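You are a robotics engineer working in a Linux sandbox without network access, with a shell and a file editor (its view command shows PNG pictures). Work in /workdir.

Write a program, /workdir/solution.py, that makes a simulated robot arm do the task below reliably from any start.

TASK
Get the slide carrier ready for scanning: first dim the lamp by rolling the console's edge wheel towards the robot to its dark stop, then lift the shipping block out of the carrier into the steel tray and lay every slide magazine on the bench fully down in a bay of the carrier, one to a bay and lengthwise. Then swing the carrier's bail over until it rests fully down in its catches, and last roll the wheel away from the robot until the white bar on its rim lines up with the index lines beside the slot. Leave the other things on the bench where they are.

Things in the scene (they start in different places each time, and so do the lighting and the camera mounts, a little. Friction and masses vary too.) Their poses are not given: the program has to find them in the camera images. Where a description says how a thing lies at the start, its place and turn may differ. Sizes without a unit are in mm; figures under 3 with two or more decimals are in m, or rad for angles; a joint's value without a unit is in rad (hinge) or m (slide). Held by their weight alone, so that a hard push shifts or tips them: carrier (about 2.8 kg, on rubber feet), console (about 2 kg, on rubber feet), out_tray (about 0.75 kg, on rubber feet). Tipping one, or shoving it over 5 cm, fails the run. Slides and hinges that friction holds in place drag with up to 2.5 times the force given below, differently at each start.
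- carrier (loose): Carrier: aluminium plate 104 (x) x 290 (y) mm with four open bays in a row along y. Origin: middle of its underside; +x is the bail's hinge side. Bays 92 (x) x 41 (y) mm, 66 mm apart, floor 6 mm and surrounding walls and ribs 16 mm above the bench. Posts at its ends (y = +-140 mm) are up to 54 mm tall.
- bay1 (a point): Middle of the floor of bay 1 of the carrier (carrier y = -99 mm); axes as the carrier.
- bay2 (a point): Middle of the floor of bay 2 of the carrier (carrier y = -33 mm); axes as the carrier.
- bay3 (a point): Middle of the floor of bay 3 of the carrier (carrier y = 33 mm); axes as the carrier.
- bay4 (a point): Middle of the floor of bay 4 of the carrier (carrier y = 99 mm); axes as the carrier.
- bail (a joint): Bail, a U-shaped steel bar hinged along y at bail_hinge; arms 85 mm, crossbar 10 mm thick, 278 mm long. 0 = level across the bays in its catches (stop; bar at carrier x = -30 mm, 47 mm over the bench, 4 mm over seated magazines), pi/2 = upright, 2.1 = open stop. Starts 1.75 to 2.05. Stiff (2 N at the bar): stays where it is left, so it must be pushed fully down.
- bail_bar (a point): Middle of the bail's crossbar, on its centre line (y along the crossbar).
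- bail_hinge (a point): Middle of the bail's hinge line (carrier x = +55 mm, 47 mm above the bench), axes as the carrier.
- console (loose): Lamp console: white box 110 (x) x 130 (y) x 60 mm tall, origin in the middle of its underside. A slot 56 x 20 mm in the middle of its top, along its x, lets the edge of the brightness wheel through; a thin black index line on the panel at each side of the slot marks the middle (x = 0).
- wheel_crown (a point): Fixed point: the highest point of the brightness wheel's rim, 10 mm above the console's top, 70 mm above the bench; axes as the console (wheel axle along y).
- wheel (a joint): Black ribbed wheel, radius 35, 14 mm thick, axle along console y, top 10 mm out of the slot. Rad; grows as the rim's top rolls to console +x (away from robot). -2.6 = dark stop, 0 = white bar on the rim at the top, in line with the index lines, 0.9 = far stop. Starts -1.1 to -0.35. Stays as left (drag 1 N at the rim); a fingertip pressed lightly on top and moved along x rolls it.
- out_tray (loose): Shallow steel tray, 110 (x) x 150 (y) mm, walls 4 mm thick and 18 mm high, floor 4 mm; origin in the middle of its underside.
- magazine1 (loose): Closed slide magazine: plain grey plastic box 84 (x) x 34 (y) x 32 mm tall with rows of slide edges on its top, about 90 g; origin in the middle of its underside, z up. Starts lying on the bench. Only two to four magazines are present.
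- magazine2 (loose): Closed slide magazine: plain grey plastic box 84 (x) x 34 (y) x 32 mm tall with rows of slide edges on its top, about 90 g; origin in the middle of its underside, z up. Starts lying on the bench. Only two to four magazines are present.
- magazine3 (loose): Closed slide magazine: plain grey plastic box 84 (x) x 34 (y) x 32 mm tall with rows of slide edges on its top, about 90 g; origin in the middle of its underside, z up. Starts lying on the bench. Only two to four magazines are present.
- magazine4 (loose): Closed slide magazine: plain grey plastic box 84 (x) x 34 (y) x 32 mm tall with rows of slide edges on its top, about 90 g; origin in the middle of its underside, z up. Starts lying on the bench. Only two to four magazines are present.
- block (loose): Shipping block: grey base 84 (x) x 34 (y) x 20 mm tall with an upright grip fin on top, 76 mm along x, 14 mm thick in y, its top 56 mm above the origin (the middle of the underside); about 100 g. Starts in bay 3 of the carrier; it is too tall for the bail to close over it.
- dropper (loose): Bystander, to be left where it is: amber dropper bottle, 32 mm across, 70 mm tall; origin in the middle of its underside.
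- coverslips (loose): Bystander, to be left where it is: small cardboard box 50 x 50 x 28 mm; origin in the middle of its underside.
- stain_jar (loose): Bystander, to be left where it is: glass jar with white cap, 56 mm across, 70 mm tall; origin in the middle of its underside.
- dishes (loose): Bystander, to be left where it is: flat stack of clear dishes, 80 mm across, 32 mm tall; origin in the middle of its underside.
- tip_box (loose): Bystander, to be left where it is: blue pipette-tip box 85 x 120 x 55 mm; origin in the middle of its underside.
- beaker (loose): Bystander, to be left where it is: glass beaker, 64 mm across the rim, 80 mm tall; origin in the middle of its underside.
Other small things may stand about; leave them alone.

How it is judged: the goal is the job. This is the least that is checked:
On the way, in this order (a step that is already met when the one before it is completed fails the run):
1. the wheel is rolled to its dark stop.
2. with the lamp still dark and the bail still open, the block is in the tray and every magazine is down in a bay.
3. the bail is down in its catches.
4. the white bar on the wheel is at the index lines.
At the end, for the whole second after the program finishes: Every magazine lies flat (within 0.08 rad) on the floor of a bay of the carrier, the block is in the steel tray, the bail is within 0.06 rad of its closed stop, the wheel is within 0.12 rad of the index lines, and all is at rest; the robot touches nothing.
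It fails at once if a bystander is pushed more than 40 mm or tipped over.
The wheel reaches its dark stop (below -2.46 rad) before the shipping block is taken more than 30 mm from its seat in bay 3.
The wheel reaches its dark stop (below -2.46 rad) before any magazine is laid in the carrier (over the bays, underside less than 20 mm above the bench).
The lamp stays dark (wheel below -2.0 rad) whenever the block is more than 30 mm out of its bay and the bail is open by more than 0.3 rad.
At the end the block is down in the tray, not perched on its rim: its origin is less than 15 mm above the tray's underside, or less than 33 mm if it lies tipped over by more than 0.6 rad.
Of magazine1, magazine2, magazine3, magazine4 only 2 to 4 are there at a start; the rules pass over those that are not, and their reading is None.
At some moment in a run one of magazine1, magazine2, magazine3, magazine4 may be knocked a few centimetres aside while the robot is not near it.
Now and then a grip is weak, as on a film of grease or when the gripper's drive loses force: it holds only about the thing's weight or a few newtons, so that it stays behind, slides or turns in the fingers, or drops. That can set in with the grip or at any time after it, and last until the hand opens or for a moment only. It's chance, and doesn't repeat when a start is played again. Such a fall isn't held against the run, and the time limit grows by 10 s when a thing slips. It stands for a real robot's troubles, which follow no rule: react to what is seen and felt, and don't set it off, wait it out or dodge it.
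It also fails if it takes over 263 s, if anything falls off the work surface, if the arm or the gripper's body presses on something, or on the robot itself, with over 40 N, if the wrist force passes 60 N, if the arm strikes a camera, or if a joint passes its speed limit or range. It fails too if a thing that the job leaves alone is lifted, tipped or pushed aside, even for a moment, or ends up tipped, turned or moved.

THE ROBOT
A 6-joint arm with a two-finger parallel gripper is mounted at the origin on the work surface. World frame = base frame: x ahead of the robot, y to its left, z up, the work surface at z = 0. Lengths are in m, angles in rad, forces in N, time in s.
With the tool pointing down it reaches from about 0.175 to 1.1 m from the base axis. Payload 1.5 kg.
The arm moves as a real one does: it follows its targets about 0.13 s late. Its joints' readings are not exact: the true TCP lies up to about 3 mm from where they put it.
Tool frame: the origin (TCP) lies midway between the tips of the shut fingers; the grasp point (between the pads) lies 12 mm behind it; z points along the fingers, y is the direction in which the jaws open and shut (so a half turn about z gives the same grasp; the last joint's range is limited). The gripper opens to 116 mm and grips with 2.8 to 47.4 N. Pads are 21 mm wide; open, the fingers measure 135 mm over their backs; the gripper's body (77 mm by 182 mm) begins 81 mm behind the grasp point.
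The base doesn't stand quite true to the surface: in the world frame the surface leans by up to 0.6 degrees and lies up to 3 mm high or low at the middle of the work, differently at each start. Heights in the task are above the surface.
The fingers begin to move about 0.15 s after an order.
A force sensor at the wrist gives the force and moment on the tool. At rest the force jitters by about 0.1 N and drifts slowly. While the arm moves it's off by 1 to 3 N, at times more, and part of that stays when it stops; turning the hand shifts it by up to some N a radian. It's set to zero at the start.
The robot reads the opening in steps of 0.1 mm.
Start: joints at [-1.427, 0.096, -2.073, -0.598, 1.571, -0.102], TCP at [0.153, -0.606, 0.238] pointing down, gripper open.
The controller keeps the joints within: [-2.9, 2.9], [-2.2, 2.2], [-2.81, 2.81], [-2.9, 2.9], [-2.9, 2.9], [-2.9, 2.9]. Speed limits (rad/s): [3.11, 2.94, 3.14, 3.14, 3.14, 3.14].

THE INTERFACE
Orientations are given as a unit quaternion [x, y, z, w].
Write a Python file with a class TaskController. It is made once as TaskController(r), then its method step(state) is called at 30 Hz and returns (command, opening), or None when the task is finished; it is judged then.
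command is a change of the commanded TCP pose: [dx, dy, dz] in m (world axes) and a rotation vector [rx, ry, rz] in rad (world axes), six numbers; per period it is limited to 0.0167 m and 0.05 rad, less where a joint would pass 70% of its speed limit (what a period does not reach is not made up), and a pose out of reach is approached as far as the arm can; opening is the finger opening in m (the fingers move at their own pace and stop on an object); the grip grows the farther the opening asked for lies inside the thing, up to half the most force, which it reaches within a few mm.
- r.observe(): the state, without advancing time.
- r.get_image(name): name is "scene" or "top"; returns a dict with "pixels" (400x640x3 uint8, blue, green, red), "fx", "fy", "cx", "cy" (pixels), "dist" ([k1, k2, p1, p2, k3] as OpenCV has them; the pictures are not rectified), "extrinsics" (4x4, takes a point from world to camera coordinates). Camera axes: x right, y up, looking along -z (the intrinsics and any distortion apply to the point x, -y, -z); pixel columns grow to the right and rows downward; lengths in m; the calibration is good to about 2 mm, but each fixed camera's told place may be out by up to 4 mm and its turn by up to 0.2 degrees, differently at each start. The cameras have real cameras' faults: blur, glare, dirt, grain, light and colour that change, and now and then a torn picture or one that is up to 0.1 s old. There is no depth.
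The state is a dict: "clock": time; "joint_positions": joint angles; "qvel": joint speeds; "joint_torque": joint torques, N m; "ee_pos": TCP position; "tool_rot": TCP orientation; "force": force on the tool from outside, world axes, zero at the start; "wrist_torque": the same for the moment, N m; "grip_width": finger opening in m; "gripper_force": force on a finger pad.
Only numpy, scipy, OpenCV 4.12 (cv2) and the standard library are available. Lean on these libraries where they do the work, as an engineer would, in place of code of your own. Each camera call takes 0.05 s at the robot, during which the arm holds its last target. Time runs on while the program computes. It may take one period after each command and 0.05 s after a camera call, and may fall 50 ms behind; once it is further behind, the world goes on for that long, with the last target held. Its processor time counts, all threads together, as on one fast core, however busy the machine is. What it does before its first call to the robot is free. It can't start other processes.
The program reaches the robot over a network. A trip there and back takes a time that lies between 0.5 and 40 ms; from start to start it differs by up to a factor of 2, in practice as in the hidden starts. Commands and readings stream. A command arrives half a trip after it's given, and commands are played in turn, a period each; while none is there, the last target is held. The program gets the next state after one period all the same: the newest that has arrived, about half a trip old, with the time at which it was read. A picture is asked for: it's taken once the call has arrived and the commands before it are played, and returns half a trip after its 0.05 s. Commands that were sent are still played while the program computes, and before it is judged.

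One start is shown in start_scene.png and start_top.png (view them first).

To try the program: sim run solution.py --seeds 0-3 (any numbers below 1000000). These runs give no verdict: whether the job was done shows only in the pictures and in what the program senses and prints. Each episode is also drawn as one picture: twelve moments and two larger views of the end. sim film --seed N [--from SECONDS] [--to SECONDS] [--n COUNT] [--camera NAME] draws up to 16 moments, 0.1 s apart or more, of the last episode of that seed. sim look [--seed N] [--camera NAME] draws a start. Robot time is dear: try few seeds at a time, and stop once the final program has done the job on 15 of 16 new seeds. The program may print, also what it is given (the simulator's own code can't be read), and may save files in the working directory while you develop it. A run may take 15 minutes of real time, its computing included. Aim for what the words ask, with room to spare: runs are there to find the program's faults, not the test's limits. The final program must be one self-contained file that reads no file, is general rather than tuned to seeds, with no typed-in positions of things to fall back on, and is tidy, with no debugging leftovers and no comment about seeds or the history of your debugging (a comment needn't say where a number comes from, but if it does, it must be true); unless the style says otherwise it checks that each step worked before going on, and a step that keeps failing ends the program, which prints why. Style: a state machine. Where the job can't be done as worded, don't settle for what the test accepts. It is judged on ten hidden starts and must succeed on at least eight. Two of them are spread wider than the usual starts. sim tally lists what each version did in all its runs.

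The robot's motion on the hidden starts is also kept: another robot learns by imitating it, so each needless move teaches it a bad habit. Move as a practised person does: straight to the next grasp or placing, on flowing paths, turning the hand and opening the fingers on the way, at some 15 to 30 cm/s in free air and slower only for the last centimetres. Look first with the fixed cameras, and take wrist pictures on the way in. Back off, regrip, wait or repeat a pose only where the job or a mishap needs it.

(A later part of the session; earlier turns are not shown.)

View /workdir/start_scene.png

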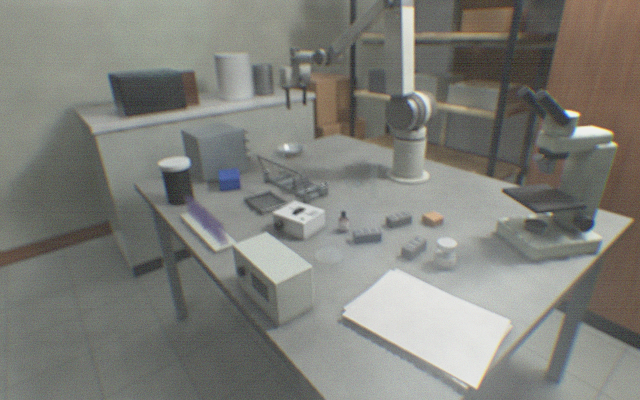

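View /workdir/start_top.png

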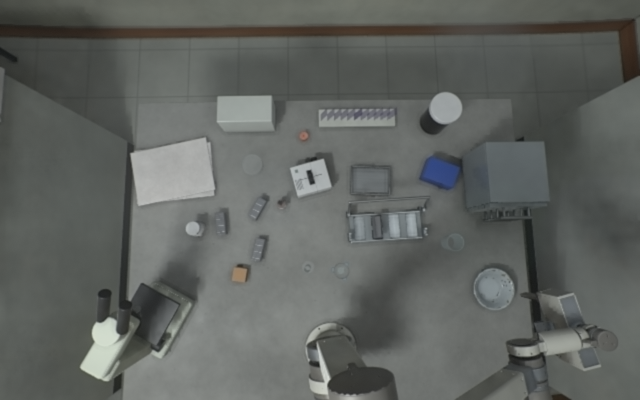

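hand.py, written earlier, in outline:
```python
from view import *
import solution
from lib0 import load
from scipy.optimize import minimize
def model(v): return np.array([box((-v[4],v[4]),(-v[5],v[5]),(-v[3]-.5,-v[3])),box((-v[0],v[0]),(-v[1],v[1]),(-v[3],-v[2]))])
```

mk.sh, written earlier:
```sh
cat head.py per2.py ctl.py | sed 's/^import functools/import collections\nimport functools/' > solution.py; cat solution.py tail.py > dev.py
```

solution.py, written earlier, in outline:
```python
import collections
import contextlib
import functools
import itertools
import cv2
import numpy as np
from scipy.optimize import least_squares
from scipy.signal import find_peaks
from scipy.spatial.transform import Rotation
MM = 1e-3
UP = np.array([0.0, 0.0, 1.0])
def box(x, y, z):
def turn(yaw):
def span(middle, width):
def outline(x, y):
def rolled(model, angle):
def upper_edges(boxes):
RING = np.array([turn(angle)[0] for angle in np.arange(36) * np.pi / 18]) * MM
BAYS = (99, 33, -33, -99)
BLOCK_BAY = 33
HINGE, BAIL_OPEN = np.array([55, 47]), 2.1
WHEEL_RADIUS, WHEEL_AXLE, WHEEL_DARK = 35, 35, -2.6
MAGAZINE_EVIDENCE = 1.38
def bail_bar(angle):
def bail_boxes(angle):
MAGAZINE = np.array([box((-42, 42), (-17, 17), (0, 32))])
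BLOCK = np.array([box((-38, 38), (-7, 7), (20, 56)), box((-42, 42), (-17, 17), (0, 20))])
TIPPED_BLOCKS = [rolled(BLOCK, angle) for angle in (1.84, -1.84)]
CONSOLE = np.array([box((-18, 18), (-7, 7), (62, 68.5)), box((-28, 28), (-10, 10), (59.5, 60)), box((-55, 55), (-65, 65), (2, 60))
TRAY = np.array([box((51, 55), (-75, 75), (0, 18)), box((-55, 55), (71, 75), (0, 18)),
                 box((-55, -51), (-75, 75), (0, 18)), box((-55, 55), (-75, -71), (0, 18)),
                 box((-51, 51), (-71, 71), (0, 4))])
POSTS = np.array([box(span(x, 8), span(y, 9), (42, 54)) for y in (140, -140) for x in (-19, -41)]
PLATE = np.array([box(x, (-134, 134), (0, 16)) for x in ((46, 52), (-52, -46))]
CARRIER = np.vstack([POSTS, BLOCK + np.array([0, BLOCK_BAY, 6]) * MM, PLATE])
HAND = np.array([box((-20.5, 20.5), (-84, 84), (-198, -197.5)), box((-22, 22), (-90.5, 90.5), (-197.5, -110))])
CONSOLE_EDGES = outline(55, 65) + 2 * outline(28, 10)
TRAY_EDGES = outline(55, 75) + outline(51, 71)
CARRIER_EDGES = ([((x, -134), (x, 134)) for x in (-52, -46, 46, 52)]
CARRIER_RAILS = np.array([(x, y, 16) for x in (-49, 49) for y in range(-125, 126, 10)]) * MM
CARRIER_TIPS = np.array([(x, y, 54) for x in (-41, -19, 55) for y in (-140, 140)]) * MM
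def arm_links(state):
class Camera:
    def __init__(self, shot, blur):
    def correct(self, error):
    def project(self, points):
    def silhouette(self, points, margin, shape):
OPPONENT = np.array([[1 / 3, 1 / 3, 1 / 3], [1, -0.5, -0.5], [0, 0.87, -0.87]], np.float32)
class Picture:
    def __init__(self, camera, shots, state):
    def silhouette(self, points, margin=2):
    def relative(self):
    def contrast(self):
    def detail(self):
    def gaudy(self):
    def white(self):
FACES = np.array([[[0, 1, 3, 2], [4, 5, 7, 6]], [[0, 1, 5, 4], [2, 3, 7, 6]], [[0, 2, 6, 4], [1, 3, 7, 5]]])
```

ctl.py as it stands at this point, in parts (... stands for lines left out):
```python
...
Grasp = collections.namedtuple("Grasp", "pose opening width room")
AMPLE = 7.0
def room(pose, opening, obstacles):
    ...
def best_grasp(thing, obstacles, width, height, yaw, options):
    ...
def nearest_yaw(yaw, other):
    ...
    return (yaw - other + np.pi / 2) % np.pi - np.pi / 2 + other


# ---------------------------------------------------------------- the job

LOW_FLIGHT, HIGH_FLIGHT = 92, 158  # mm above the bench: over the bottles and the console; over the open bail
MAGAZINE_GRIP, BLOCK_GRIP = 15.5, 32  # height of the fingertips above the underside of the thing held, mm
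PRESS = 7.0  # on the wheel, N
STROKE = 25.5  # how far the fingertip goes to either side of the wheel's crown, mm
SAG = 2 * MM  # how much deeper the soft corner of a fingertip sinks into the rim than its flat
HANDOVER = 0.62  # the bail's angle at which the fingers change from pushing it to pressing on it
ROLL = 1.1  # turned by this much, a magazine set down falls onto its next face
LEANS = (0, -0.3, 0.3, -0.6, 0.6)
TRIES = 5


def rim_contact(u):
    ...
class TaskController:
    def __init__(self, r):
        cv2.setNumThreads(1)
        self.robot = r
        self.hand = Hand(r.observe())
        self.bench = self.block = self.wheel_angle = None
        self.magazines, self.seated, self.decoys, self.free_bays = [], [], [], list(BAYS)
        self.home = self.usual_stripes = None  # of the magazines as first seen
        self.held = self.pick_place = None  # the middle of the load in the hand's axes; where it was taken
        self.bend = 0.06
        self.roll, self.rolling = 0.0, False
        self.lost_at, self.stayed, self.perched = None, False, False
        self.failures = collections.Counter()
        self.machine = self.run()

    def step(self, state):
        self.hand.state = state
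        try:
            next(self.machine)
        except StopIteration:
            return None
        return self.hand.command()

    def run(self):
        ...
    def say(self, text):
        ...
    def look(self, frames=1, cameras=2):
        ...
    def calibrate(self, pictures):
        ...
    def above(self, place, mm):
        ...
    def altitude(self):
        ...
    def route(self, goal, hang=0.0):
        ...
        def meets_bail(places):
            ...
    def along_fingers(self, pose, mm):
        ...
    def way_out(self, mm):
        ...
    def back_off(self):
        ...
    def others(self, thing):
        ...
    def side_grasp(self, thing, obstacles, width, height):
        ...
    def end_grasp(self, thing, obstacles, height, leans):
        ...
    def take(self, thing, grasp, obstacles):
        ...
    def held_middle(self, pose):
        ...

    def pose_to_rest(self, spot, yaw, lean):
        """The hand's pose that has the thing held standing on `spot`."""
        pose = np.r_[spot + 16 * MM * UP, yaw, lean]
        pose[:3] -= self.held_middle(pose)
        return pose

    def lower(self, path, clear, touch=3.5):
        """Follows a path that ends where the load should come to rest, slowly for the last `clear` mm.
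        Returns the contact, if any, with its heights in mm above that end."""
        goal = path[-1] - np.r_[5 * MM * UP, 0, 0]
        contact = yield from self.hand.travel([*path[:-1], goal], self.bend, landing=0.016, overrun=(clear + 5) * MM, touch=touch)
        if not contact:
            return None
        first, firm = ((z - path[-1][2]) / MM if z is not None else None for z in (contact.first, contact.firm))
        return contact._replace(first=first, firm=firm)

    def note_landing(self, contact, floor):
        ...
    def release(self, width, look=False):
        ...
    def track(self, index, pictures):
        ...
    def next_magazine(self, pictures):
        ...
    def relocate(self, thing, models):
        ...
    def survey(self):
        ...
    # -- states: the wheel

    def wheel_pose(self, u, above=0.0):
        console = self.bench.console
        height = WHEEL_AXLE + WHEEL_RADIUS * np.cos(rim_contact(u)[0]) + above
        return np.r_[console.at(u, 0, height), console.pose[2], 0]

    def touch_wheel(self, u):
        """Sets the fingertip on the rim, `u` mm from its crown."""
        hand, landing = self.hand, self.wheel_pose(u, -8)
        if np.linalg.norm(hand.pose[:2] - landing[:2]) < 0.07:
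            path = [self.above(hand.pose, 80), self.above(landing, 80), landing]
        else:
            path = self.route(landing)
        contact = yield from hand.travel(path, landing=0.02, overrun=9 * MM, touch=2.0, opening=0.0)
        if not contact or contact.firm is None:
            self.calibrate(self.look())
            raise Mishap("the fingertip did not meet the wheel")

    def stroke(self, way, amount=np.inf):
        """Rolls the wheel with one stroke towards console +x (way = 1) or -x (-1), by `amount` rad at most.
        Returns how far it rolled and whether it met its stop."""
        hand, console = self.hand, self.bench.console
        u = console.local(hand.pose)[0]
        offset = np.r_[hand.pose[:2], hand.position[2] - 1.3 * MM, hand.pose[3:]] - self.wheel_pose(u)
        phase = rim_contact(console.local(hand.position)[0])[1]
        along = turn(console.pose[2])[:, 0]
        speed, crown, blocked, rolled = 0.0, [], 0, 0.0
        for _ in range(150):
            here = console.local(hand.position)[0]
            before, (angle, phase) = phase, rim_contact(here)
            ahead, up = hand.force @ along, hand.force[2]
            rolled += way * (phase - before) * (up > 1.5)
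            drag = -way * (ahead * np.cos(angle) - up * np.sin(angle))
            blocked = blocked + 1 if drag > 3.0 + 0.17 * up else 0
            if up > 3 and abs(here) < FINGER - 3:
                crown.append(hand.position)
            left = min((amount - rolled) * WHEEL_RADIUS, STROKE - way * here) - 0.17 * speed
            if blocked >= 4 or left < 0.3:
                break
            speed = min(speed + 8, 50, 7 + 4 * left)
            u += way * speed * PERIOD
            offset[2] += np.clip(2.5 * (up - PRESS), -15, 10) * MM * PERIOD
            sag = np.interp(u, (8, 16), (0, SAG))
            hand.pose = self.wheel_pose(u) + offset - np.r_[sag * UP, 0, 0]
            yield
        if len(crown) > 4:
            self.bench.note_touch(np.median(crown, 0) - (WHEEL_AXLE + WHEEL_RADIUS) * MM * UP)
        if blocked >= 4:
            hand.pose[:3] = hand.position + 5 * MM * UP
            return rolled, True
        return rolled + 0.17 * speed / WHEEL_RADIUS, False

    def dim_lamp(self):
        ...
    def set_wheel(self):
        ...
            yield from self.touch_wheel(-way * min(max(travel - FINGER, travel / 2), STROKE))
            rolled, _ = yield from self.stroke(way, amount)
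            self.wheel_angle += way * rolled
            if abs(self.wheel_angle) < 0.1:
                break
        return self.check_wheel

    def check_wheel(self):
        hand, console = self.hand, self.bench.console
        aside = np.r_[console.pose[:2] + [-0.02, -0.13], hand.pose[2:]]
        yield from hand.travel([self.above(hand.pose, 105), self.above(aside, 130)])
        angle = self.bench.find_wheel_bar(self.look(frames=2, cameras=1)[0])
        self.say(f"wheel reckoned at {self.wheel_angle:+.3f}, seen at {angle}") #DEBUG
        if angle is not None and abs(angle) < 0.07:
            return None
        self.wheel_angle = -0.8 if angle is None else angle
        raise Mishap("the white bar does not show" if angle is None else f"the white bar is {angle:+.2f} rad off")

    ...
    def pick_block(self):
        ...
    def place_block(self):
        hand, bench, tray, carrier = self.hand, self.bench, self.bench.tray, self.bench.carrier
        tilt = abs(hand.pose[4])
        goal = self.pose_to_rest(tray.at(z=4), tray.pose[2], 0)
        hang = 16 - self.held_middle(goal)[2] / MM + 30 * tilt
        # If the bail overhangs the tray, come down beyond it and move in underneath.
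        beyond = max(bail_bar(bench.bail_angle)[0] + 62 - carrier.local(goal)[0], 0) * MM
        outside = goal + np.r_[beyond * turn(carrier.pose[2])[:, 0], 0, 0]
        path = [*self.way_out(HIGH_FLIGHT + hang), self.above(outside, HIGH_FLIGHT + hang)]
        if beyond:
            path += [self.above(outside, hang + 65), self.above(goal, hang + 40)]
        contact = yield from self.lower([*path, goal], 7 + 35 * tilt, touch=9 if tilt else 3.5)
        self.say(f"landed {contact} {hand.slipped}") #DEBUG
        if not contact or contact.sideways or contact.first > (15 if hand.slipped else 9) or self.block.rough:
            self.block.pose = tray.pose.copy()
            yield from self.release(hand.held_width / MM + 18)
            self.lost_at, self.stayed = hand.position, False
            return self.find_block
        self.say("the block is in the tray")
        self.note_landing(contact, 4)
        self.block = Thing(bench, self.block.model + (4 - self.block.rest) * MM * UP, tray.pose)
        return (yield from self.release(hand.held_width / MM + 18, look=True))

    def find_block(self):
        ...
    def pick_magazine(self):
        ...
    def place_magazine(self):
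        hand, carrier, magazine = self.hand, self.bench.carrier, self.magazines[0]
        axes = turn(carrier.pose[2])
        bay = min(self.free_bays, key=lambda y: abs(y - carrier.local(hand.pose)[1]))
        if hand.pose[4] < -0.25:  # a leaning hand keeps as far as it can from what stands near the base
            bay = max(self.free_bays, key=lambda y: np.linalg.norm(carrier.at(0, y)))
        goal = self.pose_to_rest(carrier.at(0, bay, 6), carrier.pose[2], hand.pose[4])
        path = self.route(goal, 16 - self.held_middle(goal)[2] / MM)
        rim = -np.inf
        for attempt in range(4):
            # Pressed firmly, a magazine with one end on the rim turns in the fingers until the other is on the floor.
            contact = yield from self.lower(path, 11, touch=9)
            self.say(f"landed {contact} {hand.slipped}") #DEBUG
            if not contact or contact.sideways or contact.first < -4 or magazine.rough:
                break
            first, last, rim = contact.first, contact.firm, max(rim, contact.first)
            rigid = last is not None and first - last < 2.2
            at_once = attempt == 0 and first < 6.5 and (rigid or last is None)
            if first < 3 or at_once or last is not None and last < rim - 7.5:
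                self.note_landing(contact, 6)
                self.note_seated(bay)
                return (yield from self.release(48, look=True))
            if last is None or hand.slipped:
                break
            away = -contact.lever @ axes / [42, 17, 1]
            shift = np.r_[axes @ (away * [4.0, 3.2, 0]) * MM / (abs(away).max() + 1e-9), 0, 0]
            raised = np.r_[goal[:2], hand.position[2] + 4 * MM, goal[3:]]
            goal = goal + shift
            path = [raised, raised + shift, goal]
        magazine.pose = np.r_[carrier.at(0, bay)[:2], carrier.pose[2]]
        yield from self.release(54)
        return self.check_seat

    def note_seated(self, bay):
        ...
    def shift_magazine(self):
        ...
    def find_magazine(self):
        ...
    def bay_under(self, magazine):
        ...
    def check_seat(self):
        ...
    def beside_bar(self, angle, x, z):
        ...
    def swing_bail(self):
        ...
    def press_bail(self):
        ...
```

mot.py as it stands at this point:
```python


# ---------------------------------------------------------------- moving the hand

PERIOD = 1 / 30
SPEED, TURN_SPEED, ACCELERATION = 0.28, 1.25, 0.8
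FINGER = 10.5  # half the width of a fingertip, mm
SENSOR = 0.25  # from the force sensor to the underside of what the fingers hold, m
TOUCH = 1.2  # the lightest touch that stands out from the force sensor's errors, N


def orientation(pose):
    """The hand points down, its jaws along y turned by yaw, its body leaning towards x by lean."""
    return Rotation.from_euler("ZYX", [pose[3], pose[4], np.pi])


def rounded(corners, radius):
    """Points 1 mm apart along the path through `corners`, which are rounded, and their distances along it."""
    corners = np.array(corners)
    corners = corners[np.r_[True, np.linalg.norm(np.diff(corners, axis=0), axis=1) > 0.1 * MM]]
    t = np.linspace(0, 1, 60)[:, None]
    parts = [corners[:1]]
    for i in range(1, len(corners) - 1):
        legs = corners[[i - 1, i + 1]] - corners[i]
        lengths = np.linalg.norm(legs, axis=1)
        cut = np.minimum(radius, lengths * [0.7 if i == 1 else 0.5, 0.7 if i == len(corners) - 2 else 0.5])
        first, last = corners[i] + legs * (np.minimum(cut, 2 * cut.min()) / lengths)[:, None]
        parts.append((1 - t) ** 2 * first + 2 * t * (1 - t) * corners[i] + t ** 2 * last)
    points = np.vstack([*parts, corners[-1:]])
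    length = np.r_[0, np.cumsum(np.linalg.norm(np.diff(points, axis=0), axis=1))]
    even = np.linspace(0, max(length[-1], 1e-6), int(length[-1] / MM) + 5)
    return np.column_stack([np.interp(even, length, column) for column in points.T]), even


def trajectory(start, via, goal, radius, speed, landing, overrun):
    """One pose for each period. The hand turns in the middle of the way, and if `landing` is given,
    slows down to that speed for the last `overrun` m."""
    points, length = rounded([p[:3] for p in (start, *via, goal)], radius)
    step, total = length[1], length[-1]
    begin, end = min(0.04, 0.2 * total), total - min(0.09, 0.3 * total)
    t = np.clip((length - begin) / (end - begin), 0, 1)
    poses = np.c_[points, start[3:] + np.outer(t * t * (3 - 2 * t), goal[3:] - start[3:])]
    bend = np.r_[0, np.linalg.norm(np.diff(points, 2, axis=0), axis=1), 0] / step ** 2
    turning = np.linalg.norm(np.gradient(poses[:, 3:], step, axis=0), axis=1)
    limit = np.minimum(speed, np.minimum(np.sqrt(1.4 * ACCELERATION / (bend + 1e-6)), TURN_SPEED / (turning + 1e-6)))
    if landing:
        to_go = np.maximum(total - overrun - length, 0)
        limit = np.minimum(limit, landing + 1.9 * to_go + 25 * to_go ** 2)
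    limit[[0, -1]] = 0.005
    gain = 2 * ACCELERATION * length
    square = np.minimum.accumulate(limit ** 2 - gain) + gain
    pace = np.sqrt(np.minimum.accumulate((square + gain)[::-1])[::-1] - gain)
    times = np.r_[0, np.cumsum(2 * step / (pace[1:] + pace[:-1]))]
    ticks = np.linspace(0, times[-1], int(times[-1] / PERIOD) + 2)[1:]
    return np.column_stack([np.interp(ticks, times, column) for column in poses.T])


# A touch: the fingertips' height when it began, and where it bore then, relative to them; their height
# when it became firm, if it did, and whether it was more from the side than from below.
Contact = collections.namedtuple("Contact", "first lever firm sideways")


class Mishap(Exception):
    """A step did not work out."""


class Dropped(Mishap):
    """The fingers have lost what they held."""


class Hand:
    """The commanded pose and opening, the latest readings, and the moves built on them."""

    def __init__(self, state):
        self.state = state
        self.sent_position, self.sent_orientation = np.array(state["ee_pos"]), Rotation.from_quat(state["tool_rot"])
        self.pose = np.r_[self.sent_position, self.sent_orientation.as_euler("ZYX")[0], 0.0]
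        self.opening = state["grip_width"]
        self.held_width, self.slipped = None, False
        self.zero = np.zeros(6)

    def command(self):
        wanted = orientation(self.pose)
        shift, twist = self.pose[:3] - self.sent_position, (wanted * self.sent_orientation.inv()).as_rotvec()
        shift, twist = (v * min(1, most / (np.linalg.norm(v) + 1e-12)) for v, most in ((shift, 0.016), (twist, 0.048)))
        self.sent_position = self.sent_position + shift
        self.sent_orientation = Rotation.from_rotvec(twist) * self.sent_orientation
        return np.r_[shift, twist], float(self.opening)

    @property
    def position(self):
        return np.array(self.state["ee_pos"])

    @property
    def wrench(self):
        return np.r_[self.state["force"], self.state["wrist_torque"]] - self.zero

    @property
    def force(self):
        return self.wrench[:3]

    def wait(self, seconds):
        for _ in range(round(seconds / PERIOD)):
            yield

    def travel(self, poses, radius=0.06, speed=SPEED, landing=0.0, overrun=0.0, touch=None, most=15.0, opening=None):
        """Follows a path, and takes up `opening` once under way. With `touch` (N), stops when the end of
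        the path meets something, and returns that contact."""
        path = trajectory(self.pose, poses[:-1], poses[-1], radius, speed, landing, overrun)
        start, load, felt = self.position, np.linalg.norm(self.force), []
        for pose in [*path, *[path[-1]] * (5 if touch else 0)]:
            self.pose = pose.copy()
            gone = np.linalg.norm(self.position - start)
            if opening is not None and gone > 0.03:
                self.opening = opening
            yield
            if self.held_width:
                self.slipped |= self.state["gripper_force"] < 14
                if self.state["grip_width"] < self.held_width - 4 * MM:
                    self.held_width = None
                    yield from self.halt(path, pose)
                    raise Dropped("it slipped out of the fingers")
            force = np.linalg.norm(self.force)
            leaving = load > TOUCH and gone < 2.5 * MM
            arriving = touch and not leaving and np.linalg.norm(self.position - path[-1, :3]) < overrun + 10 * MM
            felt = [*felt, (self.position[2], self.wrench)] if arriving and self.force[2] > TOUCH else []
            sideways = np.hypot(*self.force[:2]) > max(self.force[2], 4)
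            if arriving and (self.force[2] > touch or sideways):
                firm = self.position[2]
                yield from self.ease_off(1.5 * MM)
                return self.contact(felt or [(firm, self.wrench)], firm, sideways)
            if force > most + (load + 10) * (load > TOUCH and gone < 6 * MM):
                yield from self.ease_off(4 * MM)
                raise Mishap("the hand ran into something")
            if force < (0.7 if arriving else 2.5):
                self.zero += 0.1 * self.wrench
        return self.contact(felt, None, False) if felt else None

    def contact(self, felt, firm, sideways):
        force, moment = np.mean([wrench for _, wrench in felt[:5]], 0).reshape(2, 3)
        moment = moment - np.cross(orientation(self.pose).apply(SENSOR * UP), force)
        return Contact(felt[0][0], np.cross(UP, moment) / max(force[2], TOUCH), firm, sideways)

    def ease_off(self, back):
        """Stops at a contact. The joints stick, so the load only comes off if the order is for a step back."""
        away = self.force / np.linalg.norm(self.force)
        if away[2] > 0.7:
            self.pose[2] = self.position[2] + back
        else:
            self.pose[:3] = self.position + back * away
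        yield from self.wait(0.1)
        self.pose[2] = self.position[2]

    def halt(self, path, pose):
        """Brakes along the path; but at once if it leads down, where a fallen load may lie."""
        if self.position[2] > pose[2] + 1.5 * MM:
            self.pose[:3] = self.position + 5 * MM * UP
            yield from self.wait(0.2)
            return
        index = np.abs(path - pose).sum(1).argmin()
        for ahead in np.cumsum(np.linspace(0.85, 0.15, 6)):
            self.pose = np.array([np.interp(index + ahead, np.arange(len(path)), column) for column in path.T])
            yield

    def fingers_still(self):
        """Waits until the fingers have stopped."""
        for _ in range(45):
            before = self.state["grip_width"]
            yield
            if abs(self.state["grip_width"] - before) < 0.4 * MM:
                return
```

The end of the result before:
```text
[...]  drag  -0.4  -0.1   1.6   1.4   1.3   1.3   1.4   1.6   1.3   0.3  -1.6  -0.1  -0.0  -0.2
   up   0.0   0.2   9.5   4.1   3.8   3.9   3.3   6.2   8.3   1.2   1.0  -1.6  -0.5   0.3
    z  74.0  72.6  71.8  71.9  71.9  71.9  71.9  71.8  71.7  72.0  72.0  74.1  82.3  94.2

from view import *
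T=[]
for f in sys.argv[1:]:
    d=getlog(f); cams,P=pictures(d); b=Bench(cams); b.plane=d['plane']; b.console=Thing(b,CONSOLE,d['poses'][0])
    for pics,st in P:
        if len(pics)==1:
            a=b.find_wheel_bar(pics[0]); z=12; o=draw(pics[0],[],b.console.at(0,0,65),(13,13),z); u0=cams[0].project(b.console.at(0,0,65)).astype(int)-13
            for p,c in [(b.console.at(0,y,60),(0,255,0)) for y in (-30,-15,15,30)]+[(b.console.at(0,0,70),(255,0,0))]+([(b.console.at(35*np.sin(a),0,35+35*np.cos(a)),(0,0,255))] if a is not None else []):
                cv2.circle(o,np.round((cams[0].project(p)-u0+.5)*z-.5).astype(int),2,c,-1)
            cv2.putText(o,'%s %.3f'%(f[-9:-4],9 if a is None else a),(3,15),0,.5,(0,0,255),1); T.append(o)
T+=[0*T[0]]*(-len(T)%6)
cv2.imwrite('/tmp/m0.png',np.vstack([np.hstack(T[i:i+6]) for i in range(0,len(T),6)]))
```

```bash
cd /workdir && export OMP_NUM_THREADS=1 OPENBLAS_NUM_THREADS=1; cat > wr.py <<'E'
from solution import *
import pickle,sys,glob,os
for f in sorted(glob.glob('logs/r*.pkl'),key=os.path.getmtime)[-int(sys.argv[1]):]:
    d=pickle.load(open(f,'rb')); s=[t for _,t in d['said'] if 'reckoned' in t]
    if not s: continue
    c=d['poses'][0]; R=turn(c[2]); L=d['log']; out=[]; cur=0; prev=None; tot=[]
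    for a,l in zip(L,L[1:]):
        if l['tag'].startswith(('set_wheel','check_wheel')):
            u0,u1=[((x['ee_pos'][:2]-c[:2])@R[:2,:2]/MM)[0] for x in (a,l)]
            if l['F'][2]>1.5 and abs(u1)<30 and l['ee_pos'][2]<.085: cur+=rim_contact(u1)[1]-rim_contact(u0)[1]
            if l['tag']=='check_wheel' : tot.append(round(cur-2.6,3))
        if a['tag'].startswith('check_wheel') and not l['tag'].startswith('check_wheel'): tot.append(round(cur-2.6,3))
    print(f,[float(x) for x in sorted(set(tot),key=tot.index)],[t[17:24]+'/'+t.split()[-1][:6] for t in s])
E
python3 wr.py 30
```

```text
logs/r221997_6590.pkl [-0.202, 0.083] [' -0.006/-0.327', ' -0.003/-0.055']
logs/r222008_6592.pkl [-0.171, 0.061] [' -0.008/-0.240', ' +0.005/-0.021']
logs/r222020_6593.pkl [-0.217, -0.02] [' +0.007/-0.227', ' -0.003/-0.041']
logs/r223161_5358.pkl [0.141, 0.086] [' -0.002/0.0963', ' +0.006/0.0542']
logs/r223684_10558.pkl [-0.034] [' -0.001/-0.056']
logs/r223699_10559.pkl [-0.031, 0.098] [' -0.004/-0.077', ' +0.002/0.0581']
logs/r223702_10560.pkl [-0.045, 0.056] [' -0.008/-0.070', ' -0.006/0.0213']
logs/r223705_10561.pkl [-0.035, 0.108, 0.099] [' -0.007/-0.076', ' +0.004/0.0718', ' +0.007/0.0648']
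```

```bash
cd /workdir && python3 - <<'E'
s=open('ctl.py').read()
def rep(a,b,n=1):
    global s
    assert s.count(a)>=1,a
    s=s.replace(a,b) if n==0 else s.replace(a,b,n)
rep("HANDOVER = ","TRACTION = 0.985  # share of the fingertip's travel that the rim follows\nHANDOVER = ")
rep("""        self.bench = self.block = self.wheel_angle = None
""","""        self.bench = self.block = None
        self.wheel_angle = 0.0  # counted from the start until the dark stop has been felt
""")
rep("""        self.hand.state = state
        try:""","""        before, self.hand.state = self.hand.position, state
        if self.bench:
            self.follow_wheel(before, self.hand.position)
        try:""")
rep("""    def touch_wheel(self, u):""","""    def follow_wheel(self, before, now):
        \"\"\"Keeps count of how far the fingertip rolls the wheel.\"\"\"
        console = self.bench.console
        if self.hand.force[2] > 1.5 and console.covers(now, 32, 10) and self.altitude() < 80:
            start, end = rim_contact(console.local(np.array([before, now]))[:, 0])[1]
            self.wheel_angle += TRACTION * (end - start)

    def touch_wheel(self, u):""")
a=s.index("    def stroke(self"); b=s.index("    def check_wheel")
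s=s[:a]+'''    def stroke(self, target):
        """Rolls the wheel towards the angle `target` with one stroke. Returns whether it got there or met a stop."""
        hand, console = self.hand, self.bench.console
        way, u = np.sign(target - self.wheel_angle), console.local(hand.pose)[0]
        offset = np.r_[hand.pose[:2], hand.position[2] - 1.3 * MM, hand.pose[3:]] - self.wheel_pose(u)
        along = turn(console.pose[2])[:, 0]
        speed, crown, blocked = 0.0, [], 0
        for _ in range(150):
            here = console.local(hand.position)[0]
            angle, ahead, up = rim_contact(here)[0], hand.force @ along, hand.force[2]
            drag = -way * (ahead * np.cos(angle) - up * np.sin(angle))
            blocked = blocked + 1 if drag > 3.0 + 0.17 * up else 0
            if up > 3 and abs(here) < FINGER - 3:
                crown.append(hand.position)
            to_target, to_end = way * (target - self.wheel_angle) * WHEEL_RADIUS, STROKE - way * here
            left = min(to_target, to_end) - 0.15 * speed  # the arm lags behind its orders
            if blocked >= 4 or left < 0.3:
                break
            speed = min(speed + 6, 40 if way > 0 and u < -FINGER else 50, 7 + 4 * left)
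            u += way * speed * PERIOD
            offset[2] += np.clip(2.5 * (up - PRESS), -15, 10) * MM * PERIOD
            sag = np.interp(u, (8, 16), (0, SAG))
            hand.pose = self.wheel_pose(u) + offset - np.r_[sag * UP, 0, 0]
            yield
        if len(crown) > 4:
            self.bench.note_touch(np.median(crown, 0) - (WHEEL_AXLE + WHEEL_RADIUS) * MM * UP)
        if blocked >= 4:
            hand.pose[:3] = hand.position + 5 * MM * UP
        return blocked >= 4 or to_target < to_end + 1

    def dim_lamp(self):
        for _ in range(4):
            yield from self.touch_wheel(STROKE - 1.5)
            stopped = yield from self.stroke(-np.inf)
            if stopped and self.wheel_angle < -1.3:
                self.say(f"the wheel met its dark stop after {-self.wheel_angle:.2f} rad")
                self.wheel_angle = WHEEL_DARK
                return self.pick_block
        raise Mishap("the wheel's dark stop was not felt")

    def set_wheel(self):
        for _ in range(4):
            travel = abs(self.wheel_angle) * WHEEL_RADIUS
            yield from self.touch_wheel(np.sign(self.wheel_angle) * min(max(travel - FINGER, travel / 2), STROKE))
            if (yield from self.stroke(0.0)):
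                break
        return self.check_wheel

'''+s[b:]
# placing
rep('''    def lower(self, path, clear, touch=3.5):''','''    def lower(self, path, clear, touch=LANDED):''')
rep('''        goal = path[-1] - np.r_[5 * MM * UP, 0, 0]
        contact = yield from self.hand.travel([*path[:-1], goal], self.bend, landing=0.016, overrun=(clear + 5) * MM, touch=touch)
''','''        hand, floor = self.hand, path[-1][2]
        goal = path[-1] - np.r_[4 * MM * UP, 0, 0]
        contact = yield from hand.travel([*path[:-1], goal], self.bend, landing=0.015, overrun=(clear + 4) * MM,
                                         touch=touch, floor=floor, most=touch + 12)
        hand.pose[2] = max(hand.pose[2], floor - 1 * MM)  # or the fingers would open against the walls of a bay
''')
rep("first, firm = ((z - path[-1][2]) / MM if","first, firm = ((z - floor) / MM if")
rep("touch=9 if tilt else 3.5)","touch=PRESSED if tilt else LANDED)")
rep("PRESS = 7.0","LANDED, PRESSED = 3.5, 14.0  # under a load set down; enough to turn it in the fingers, N\nPRESS = 7.0")
a=s.index("        goal = self.pose_to_rest(carrier.at(0, bay, 6)"); b=s.index("        magazine.pose = np.r_[carrier.at(0, bay)[:2]")
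s=s[:a]+'''        aim = goal = self.pose_to_rest(carrier.at(0, bay, 6) + self.bay_error, carrier.pose[2], hand.pose[4])
        path = self.route(goal, 16 - self.held_middle(goal)[2] / MM)
        for attempt in range(4):
            # Pressed firmly, a magazine with one end on the rim turns in the fingers until the other is on the floor.
            contact = yield from self.lower(path, 11, PRESSED)
            self.say(f"landed {contact} {hand.slipped}") #DEBUG
            if not contact or contact.firm is None or contact.sideways or contact.first < -3.5 or magazine.rough:
                break
            if contact.first < 3 or attempt and contact.firm < 2.5 and not hand.slipped:
                self.bay_error += 0.6 * (goal - aim)[:3]
                self.note_landing(contact, 6)
                self.note_seated(bay)
                return (yield from self.release(48, look=True))
            if hand.slipped or contact.firm < 2.5 or not attempt and contact.first < 7:
                break
            away = -contact.lever @ axes / [42, 17, 1]
            shift = np.r_[axes @ (away * [4.0, 3.2, 0]) * MM / (abs(away).max() + 1e-9), 0, 0]
            raised = np.r_[goal[:2], hand.position[2] + 4 * MM, goal[3:]]
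            goal = goal + shift
            path = [raised, raised + shift, goal]
'''+s[b:]
rep("        self.bend = 0.06\n","        self.bend = 0.06\n        self.bay_error = np.zeros(3)  # from where the bays are seen to where they were felt\n")
open('ctl.py','w').write(s)
s=open('mot.py').read()
rep("touch=None, most=15.0, opening=None):","touch=None, floor=-np.inf, most=15.0,\n               opening=None):")
rep('''the path meets something, and returns that contact."""''','''the path meets something, and returns that contact. At the height `floor` any touch will do."""''')
rep('self.state["gripper_force"] < 14','self.state["gripper_force"] < 20')
rep("""            if arriving and (self.force[2] > touch or sideways):""","""            down = self.position[2] < floor + 2 * MM and (self.force[2] > 3 or len(felt) > 2)
            if arriving and (self.force[2] > touch or down or sideways):""")
open('mot.py','w').write(s)
E
sh mk.sh; cat dips.py; python3 dips.py logs/r2236*.pkl logs/r2237*.pkl
```

```text
from show import *
for f in sys.argv[1:]:
    d=pickle.load(open(f,'rb')); print(f)
    for l in d['log']:
        if l['tag'].startswith(('place','shift')) and 'release' not in l['tag'] and l['gripper_force']<20: print('  %.2f'%l['clock'],l['tag'],'z %.0f w %.1f f %.1f'%(l['ee_pos'][2]*1e3,l['grip_width']*1e3,l['gripper_force']),l['F'])
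logs/r223684_10558.pkl
logs/r223699_10559.pkl
  50.09 place_magazine/place_magazine/lower/travel z 17 w 33.9 f 10.6 [-0.3 -0.3 -1.4]
  50.12 place_magazine/place_magazine/lower/travel z 18 w 33.9 f 8.7 [ 0.3  0.1 -0.9]
  50.16 place_magazine/place_magazine/lower/travel z 20 w 33.9 f 8.3 [ 0.2  0.  -0.9]
  50.19 place_magazine/place_magazine/lower/travel z 23 w 33.9 f 8.2 [-0.2  0.3 -1.3]
  50.23 place_magazine/place_magazine/lower/travel z 27 w 33.9 f 8.2 [ 0.2  0.6 -1.1]
  50.26 place_magazine/place_magazine/lower/travel z 33 w 33.9 f 8.1 [ 0.4  0.4 -0.6]
logs/r223702_10560.pkl
  57.39 place_magazine/place_magazine/lower/travel z 172 w 33.9 f 17.8 [ 0.6 -0.3 -0.3]
  57.42 place_magazine/place_magazine/lower/travel z 172 w 33.9 f 7.3 [ 0.2 -0.7  0.4]
  57.46 place_magazine/place_magazine/lower/travel z 172 w 33.9 f 5.7 [-0.4 -0.7  0.9]
  57.49 place_magazine/place_magazine/lower/travel z 173 w 33.9 f 5.4 [-0.2 -0.6 -0.1]
logs/r223705_10561.pkl
  21.40 place_magazine/place_magazine/lower/travel z 14 w 33.9 f 18.8 [ 0.1  0.2 -0.7]
  21.43 place_magazine/place_magazine/lower/travel z 15 w 33.9 f 15.8 [-0.1 -0.1 -0.8]
  21.47 place_magazine/place_magazine/lower/travel z 17 w 33.9 f 15.2 [-0.2 -0.2 -1.2]
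  21.50 place_magazine/place_magazine/lower/travel z 20 w 33.9 f 15.0 [ 0.5 -0.4 -0.9]
  21.53 place_magazine/place_magazine/lower/travel z 24 w 33.9 f 15.0 [ 0.5  0.1 -1. ]
  21.57 place_magazine/place_magazine/lower/travel z 30 w 33.9 f 15.0 [ 0.3 -0.1 -0.1]
  21.60 place_magazine/place_magazine/lower/travel z 36 w 33.9 f 15.0 [ 0.3  0.6 -0.3]
  21.63 place_magazine/place_magazine/lower/travel z 43 w 33.9 f 15.0 [-0.2 -0.  -0.9]
  21.67 place_magazine/place_magazine/lower/travel z 51 w 33.9 f 15.0 [-0.1 -0.6 -0.3]
  21.70 place_magazine/place_magazine/lower/travel z 59 w 33.9 f 15.0 [-0.6  0.1 -0.1]
  21.73 place_magazine/place_magazine/lower/travel z 68 w 33.9 f 15.0 [-0.1 -0.3 -0.4]
  21.77 place_magazine/place_magazine/lower/travel z 77 w 33.9 f 15.0 [0.2 0.6 0.2]
  21.80 place_magazine/place_magazine/lower/travel z 86 w 33.9 f 15.0 [-0.3 -0.4  0.3]
  21.83 place_magazine/place_magazine/lower/travel z 95 w 33.9 f 15.0 [-0.3  0.5  0.1]
  21.87 place_magazine/place_magazine/lower/travel z 105 w 33.9 f 15.0 [ 0.3  0.6 -0.4]
  21.90 place_magazine/place_magazine/lower/travel z 114 w 33.9 f 15.0 [ 0.4  0.6 -0.3]
  21.93 place_magazine/place_magazine/lower/travel z 123 w 33.9 f 15.0 [ 0.1  0.3 -0.2]
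  21.97 place_magazine/place_magazine/lower/travel z 131 w 33.9 f 15.0 [-0.6 -0.2  0.3]
  22.00 place_magazine/place_magazine/lower/travel z 138 w 33.9 f 15.0 [-0.   0.3  0.6]
  22.03 place_magazine/place_magazine/lower/travel z 145 w 33.9 f 15.0 [ 0.1 -0.   0.8]
  22.07 place_magazine/place_magazine/lower/travel z 151 w 33.9 f 15.0 [0.4 0.4 0.7]
  22.10 place_magazine/place_magazine/lower/travel z 156 w 33.9 f 15.0 [0.3 0.8 0.5]
  22.13 place_magazine/place_magazine/lower/travel z 160 w 33.9 f 15.0 [0.3 0.5 0.4]
  22.17 place_magazine/place_magazine/lower/travel z 164 w 33.9 f 15.0 [0.1 0.4 0.3]
  22.20 place_magazine/place_magazine/lower/travel z 167 w 33.9 f 15.0 [0.  0.8 0.1]
  22.23 place_magazine/place_magazine/lower/travel z 170 w 33.9 f 15.0 [-0.   1.1  0.9]
  22.27 place_magazine/place_magazine/lower/travel z 171 w 33.9 f 15.0 [0.2 0.2 0.6]
  22.30 place_magazine/place_magazine/lower/travel z 172 w 33.9 f 15.0 [-0.6 -0.5  0.5]
  22.33 place_magazine/place_magazine/lower/travel z 173 w 33.9 f 15.0 [ 0.2 -0.3 -0.4]
  22.37 place_magazine/place_magazine/lower/travel z 173 w 33.9 f 15.0 [-0.7 -0.6  0.1]
  22.40 place_magazine/place_magazine/lower/travel z 174 w 33.9 f 15.0 [-0.7 -0.3  0.2]
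  22.43 place_magazine/place_magazine/lower/travel z 174 w 33.9 f 15.0 [ 0.1 -0.7  0.1]
  22.47 place_magazine/place_magazine/lower/travel z 174 w 33.9 f 15.0 [ 0.1  0.1 -0.9]
  22.50 place_magazine/place_magazine/lower/travel z 175 w 33.9 f 15.0 [ 0.3 -0.4 -0.9]
  22.53 place_magazine/place_magazine/lower/travel z 175 w 33.9 f 15.0 [-0.   0.2 -0.7]
  22.57 place_magazine/place_magazine/lower/travel z 174 w 33.9 f 15.0 [ 0.2  0.6 -1.3]
  22.60 place_magazine/place_magazine/lower/travel z 174 w 33.9 f 15.0 [ 0.4  0.3 -0.4]
  22.63 place_magazine/place_magazine/lower/travel z 174 w 33.9 f 15.0 [ 0.   0.2 -0.5]
  22.67 place_magazine/place_magazine/lower/travel z 174 w 33.9 f 15.0 [-0.8 -0.5 -0.2]
  22.70 place_magazine/place_magazine/lower/travel z 174 w 33.9 f 15.0 [-0.  -0.9  0.4]
  22.73 place_magazine/place_magazine/lower/travel z 174 w 33.9 f 15.0 [-0.2 -0.2  0.2]
  22.77 place_magazine/place_magazine/lower/travel z 173 w 33.9 f 15.0 [-0.5 -1.2  0.5]
  22.80 place_magazine/place_magazine/lower/travel z 173 w 33.9 f 15.0 [ 0.4 -0.3 -0.4]
  22.83 place_magazine/place_magazine/lower/travel z 173 w 33.9 f 15.0 [ 1.3 -0.5  0.2]
  22.87 place_magazine/place_magazine/lower/travel z 173 w 33.9 f 15.0 [ 1.  -0.2  0.2]
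  22.90 place_magazine/place_magazine/lower/travel z 173 w 33.9 f 15.0 [0.3 0.1 0.9]
  22.93 place_magazine/place_magazine/lower/travel z 172 w 33.9 f 15.0 [-0.1 -0.7  0.5]
  22.97 place_magazine/place_magazine/lower/travel z 170 w 33.9 f 15.0 [-0.1 -0.9  0.3]
  23.00 place_magazine/place_magazine/lower/travel z 167 w 33.9 f 15.0 [ 0.4 -0.6  1. ]
  23.03 place_magazine/place_magazine/lower/travel z 164 w 33.9 f 15.0 [-0.1 -0.7  0.5]
  23.07 place_magazine/place_magazine/lower/travel z 160 w 33.9 f 15.0 [ 0.1 -0.7  0.7]
  23.10 place_magazine/place_magazine/lower/travel z 155 w 33.9 f 15.0 [-0.5 -0.4  1. ]
  23.13 place_magazine/place_magazine/lower/travel z 150 w 33.9 f 15.0 [-0.4 -1.1  0.1]
  23.17 place_magazine/place_magazine/lower/travel z 144 w 33.9 f 15.0 [-0.3 -0.2  0.3]
  23.20 place_magazine/place_magazine/lower/travel z 138 w 33.9 f 15.0 [ 0.4 -0.2  0.2]
  23.23 place_magazine/place_magazine/lower/travel z 132 w 33.9 f 15.0 [ 0.4 -0.5  0.7]
  23.27 place_magazine/place_magazine/lower/travel z 125 w 33.9 f 15.0 [0.4 0.7 0.3]
  23.30 place_magazine/place_magazine/lower/travel z 117 w 33.9 f 15.0 [ 0.4  0.4 -0.2]
  23.33 place_magazine/place_magazine/lower/travel z 109 w 33.9 f 15.0 [-0.5  0.2 -0.6]
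  23.37 place_magazine/place_magazine/lower/travel z 101 w 33.9 f 15.0 [-0.3  1.1 -1. ]
  23.40 place_magazine/place_magazine/lower/travel z 93 w 33.9 f 15.0 [-0.3 -0.5 -0.4]
  23.43 place_magazine/place_magazine/lower/travel z 86 w 33.9 f 15.0 [-0.1 -0.2 -0.4]
  23.47 place_magazine/place_magazine/lower/travel z 80 w 33.9 f 15.0 [-0.3  0.2 -1.3]
  23.50 place_magazine/place_magazine/lower/travel z 75 w 33.9 f 15.0 [-0.6  0.9 -1. ]
  23.53 place_magazine/place_magazine/lower/travel z 71 w 33.9 f 15.0 [-0.9  0.5 -0.7]
  23.57 place_magazine/place_magazine/lower/travel z 67 w 33.9 f 15.0 [-0.9  0.3 -0.3]
  23.60 place_magazine/place_magazine/lower/travel z 64 w 33.9 f 15.0 [-0.   0.8  0.2]
  23.63 place_magazine/place_magazine/lower/travel z 61 w 33.9 f 15.0 [-0.2  0.1 -0.1]
  23.67 place_magazine/place_magazine/lower/travel z 59 w 33.9 f 15.0 [0.2 0.  0.1]
  23.70 place_magazine/place_magazine/lower/travel z 56 w 33.9 f 15.0 [ 0.1  0.3 -0.1]
  23.73 place_magazine/place_magazine/lower/travel z 54 w 33.9 f 15.0 [-0.1  0.1 -0.4]
  23.77 place_magazine/place_magazine/lower/travel z 51 w 33.9 f 15.0 [-0.3 -0.1 -0.6]
  23.80 place_magazine/place_magazine/lower/travel z 49 w 33.9 f 15.0 [0.1 0.  0.5]
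  23.83 place_magazine/place_magazine/lower/travel z 47 w 33.9 f 15.0 [ 0.  -0.   0.1]
  23.87 place_magazine/place_magazine/lower/travel z 45 w 33.9 f 15.0 [-0.3 -0.1  0.1]
  23.90 place_magazine/place_magazine/lower/travel z 44 w 33.9 f 15.0 [-0.2 -0.1  0.1]
  23.93 place_magazine/place_magazine/lower/travel z 42 w 33.9 f 15.0 [-0.4  0.   0. ]
  23.97 place_magazine/place_magazine/lower/travel z 41 w 33.9 f 15.0 [-0.1 -0.4  0.1]
  24.00 place_magazine/place_magazine/lower/travel z 40 w 33.9 f 15.0 [ 0.2 -0.3  0.3]
  24.03 place_magazine/place_magazine/lower/travel z 38 w 33.9 f 15.0 [0.2 0.  0.2]
  24.07 place_magazine/place_magazine/lower/travel z 37 w 33.9 f 15.0 [0.1 0.2 0.2]
  24.10 place_magazine/place_magazine/lower/travel z 36 w 33.9 f 15.0 [ 0.1  0.1 -0. ]
  24.13 place_magazine/place_magazine/lower/travel z 36 w 33.9 f 15.0 [ 0.2 -0.   0.1]
  24.17 place_magazine/place_magazine/lower/travel z 35 w 33.9 f 15.0 [0.  0.4 0. ]
  24.20 place_magazine/place_magazine/lower/travel z 34 w 33.9 f 15.0 [ 0.2  0.2 -0.2]
  24.23 place_magazine/place_magazine/lower/travel z 33 w 33.9 f 15.0 [ 0.2  0.  -0.3]
  24.27 place_magazine/place_magazine/lower/travel z 33 w 33.9 f 15.0 [ 0.1  0.1 -0.3]
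  24.30 place_magazine/place_magazine/lower/travel z 32 w 33.9 f 15.0 [ 0.3  0.1 -0.1]
  24.33 place_magazine/place_magazine/lower/travel z 31 w 33.9 f 15.0 [0.4 0.  0.1]
  24.37 place_magazine/place_magazine/lower/travel z 31 w 33.9 f 15.0 [0.2 0.1 0. ]
  24.40 place_magazine/place_magazine/lower/travel z 30 w 33.9 f 15.0 [ 0.2 -0.1  0.1]
  24.43 place_magazine/place_magazine/lower/travel z 30 w 33.9 f 15.0 [ 0.1 -0.2 -0. ]
  24.47 place_magazine/place_magazine/lower/travel z 29 w 33.9 f 15.0 [-0.   0.2  0.2]
  24.50 place_magazine/place_magazine/lower/travel z 29 w 33.9 f 15.0 [-0.   0.2  0.2]
  24.53 place_magazine/place_magazine/lower/travel z 28 w 33.9 f 15.0 [-0.2  0.2 -0. ]
  24.57 place_magazine/place_magazine/lower/travel z 28 w 33.9 f 15.0 [-0.   0.  -0.1]
  24.60 place_magazine/place_magazine/lower/travel z 27 w 33.9 f 15.0 [-0.2  0.1 -0.1]
  24.63 place_magazine/place_magazine/lower/travel z 26 w 33.9 f 15.0 [ 0.1 -0.  -0.1]
  24.67 place_magazine/place_magazine/lower/travel z 26 w 33.9 f 15.0 [-0.1  0.  -0.2]
  24.70 place_magazine/place_magazine/lower/travel z 25 w 33.9 f 15.0 [-0.2  0.  -0. ]
  24.73 place_magazine/place_magazine/lower/travel z 25 w 33.9 f 15.0 [0.  0.2 0.1]
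  24.77 place_magazine/place_magazine/lower/travel z 24 w 33.9 f 15.0 [ 0.  -0.  -0.1]
  24.80 place_magazine/place_magazine/lower/travel z 24 w 33.9 f 15.0 [-0.1 -0.  -0.2]
  24.83 place_magazine/place_magazine/lower/travel z 23 w 33.9 f 15.0 [0.1 0.1 0. ]
  24.87 place_magazine/place_magazine/lower/travel z 22 w 33.9 f 15.0 [ 0.1 -0.1  0. ]
  24.90 place_magazine/place_magazine/lower/travel z 22 w 33.9 f 15.0 [-0.  -0.1  0.1]
  24.93 place_magazine/place_magazine/lower/travel z 21 w 33.9 f 15.0 [-0.  -0.1  0.2]
  24.97 place_magazine/place_magazine/lower/travel z 21 w 33.9 f 15.0 [-0.1 -0.2  0. ]
  25.00 place_magazine/place_magazine/lower/travel z 20 w 33.9 f 15.0 [-0.2 -0.   0.1]
  25.03 place_magazine/place_magazine/lower/travel z 20 w 33.9 f 15.0 [-0.3  0.   0.7]
  25.07 place_magazine/place_magazine/lower/travel z 19 w 33.9 f 15.0 [-0.2  0.3  1.9]
  25.10 place_magazine/place_magazine/lower/travel z 19 w 33.9 f 15.0 [-0.   0.5  2.2]
  25.13 place_magazine/place_magazine/lower/travel z 18 w 33.9 f 15.0 [0.1 0.2 2. ]
  25.17 place_magazine/place_magazine/lower/travel z 18 w 33.9 f 15.0 [ 0.1 -0.4  1.9]
  25.20 place_magazine/place_magazine/lower/travel z 17 w 33.9 f 15.0 [ 0.  -0.7  2. ]
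  25.23 place_magazine/place_magazine/lower/travel z 17 w 33.9 f 15.0 [ 0.  -0.5  2.4]
  25.27 place_magazine/place_magazine/lower/travel z 16 w 33.9 f 15.0 [ 0.  -0.5  2.2]
  25.30 place_magazine/place_magazine/lower/travel z 16 w 33.9 f 15.0 [ 0.2 -0.5  2.2]
  25.33 place_magazine/place_magazine/lower/travel z 15 w 33.9 f 15.0 [ 0.3 -0.5  2. ]
  25.37 place_magazine/place_magazine/lower/travel z 15 w 33.9 f 16.2 [-0.2 -0.1  4.2]
```

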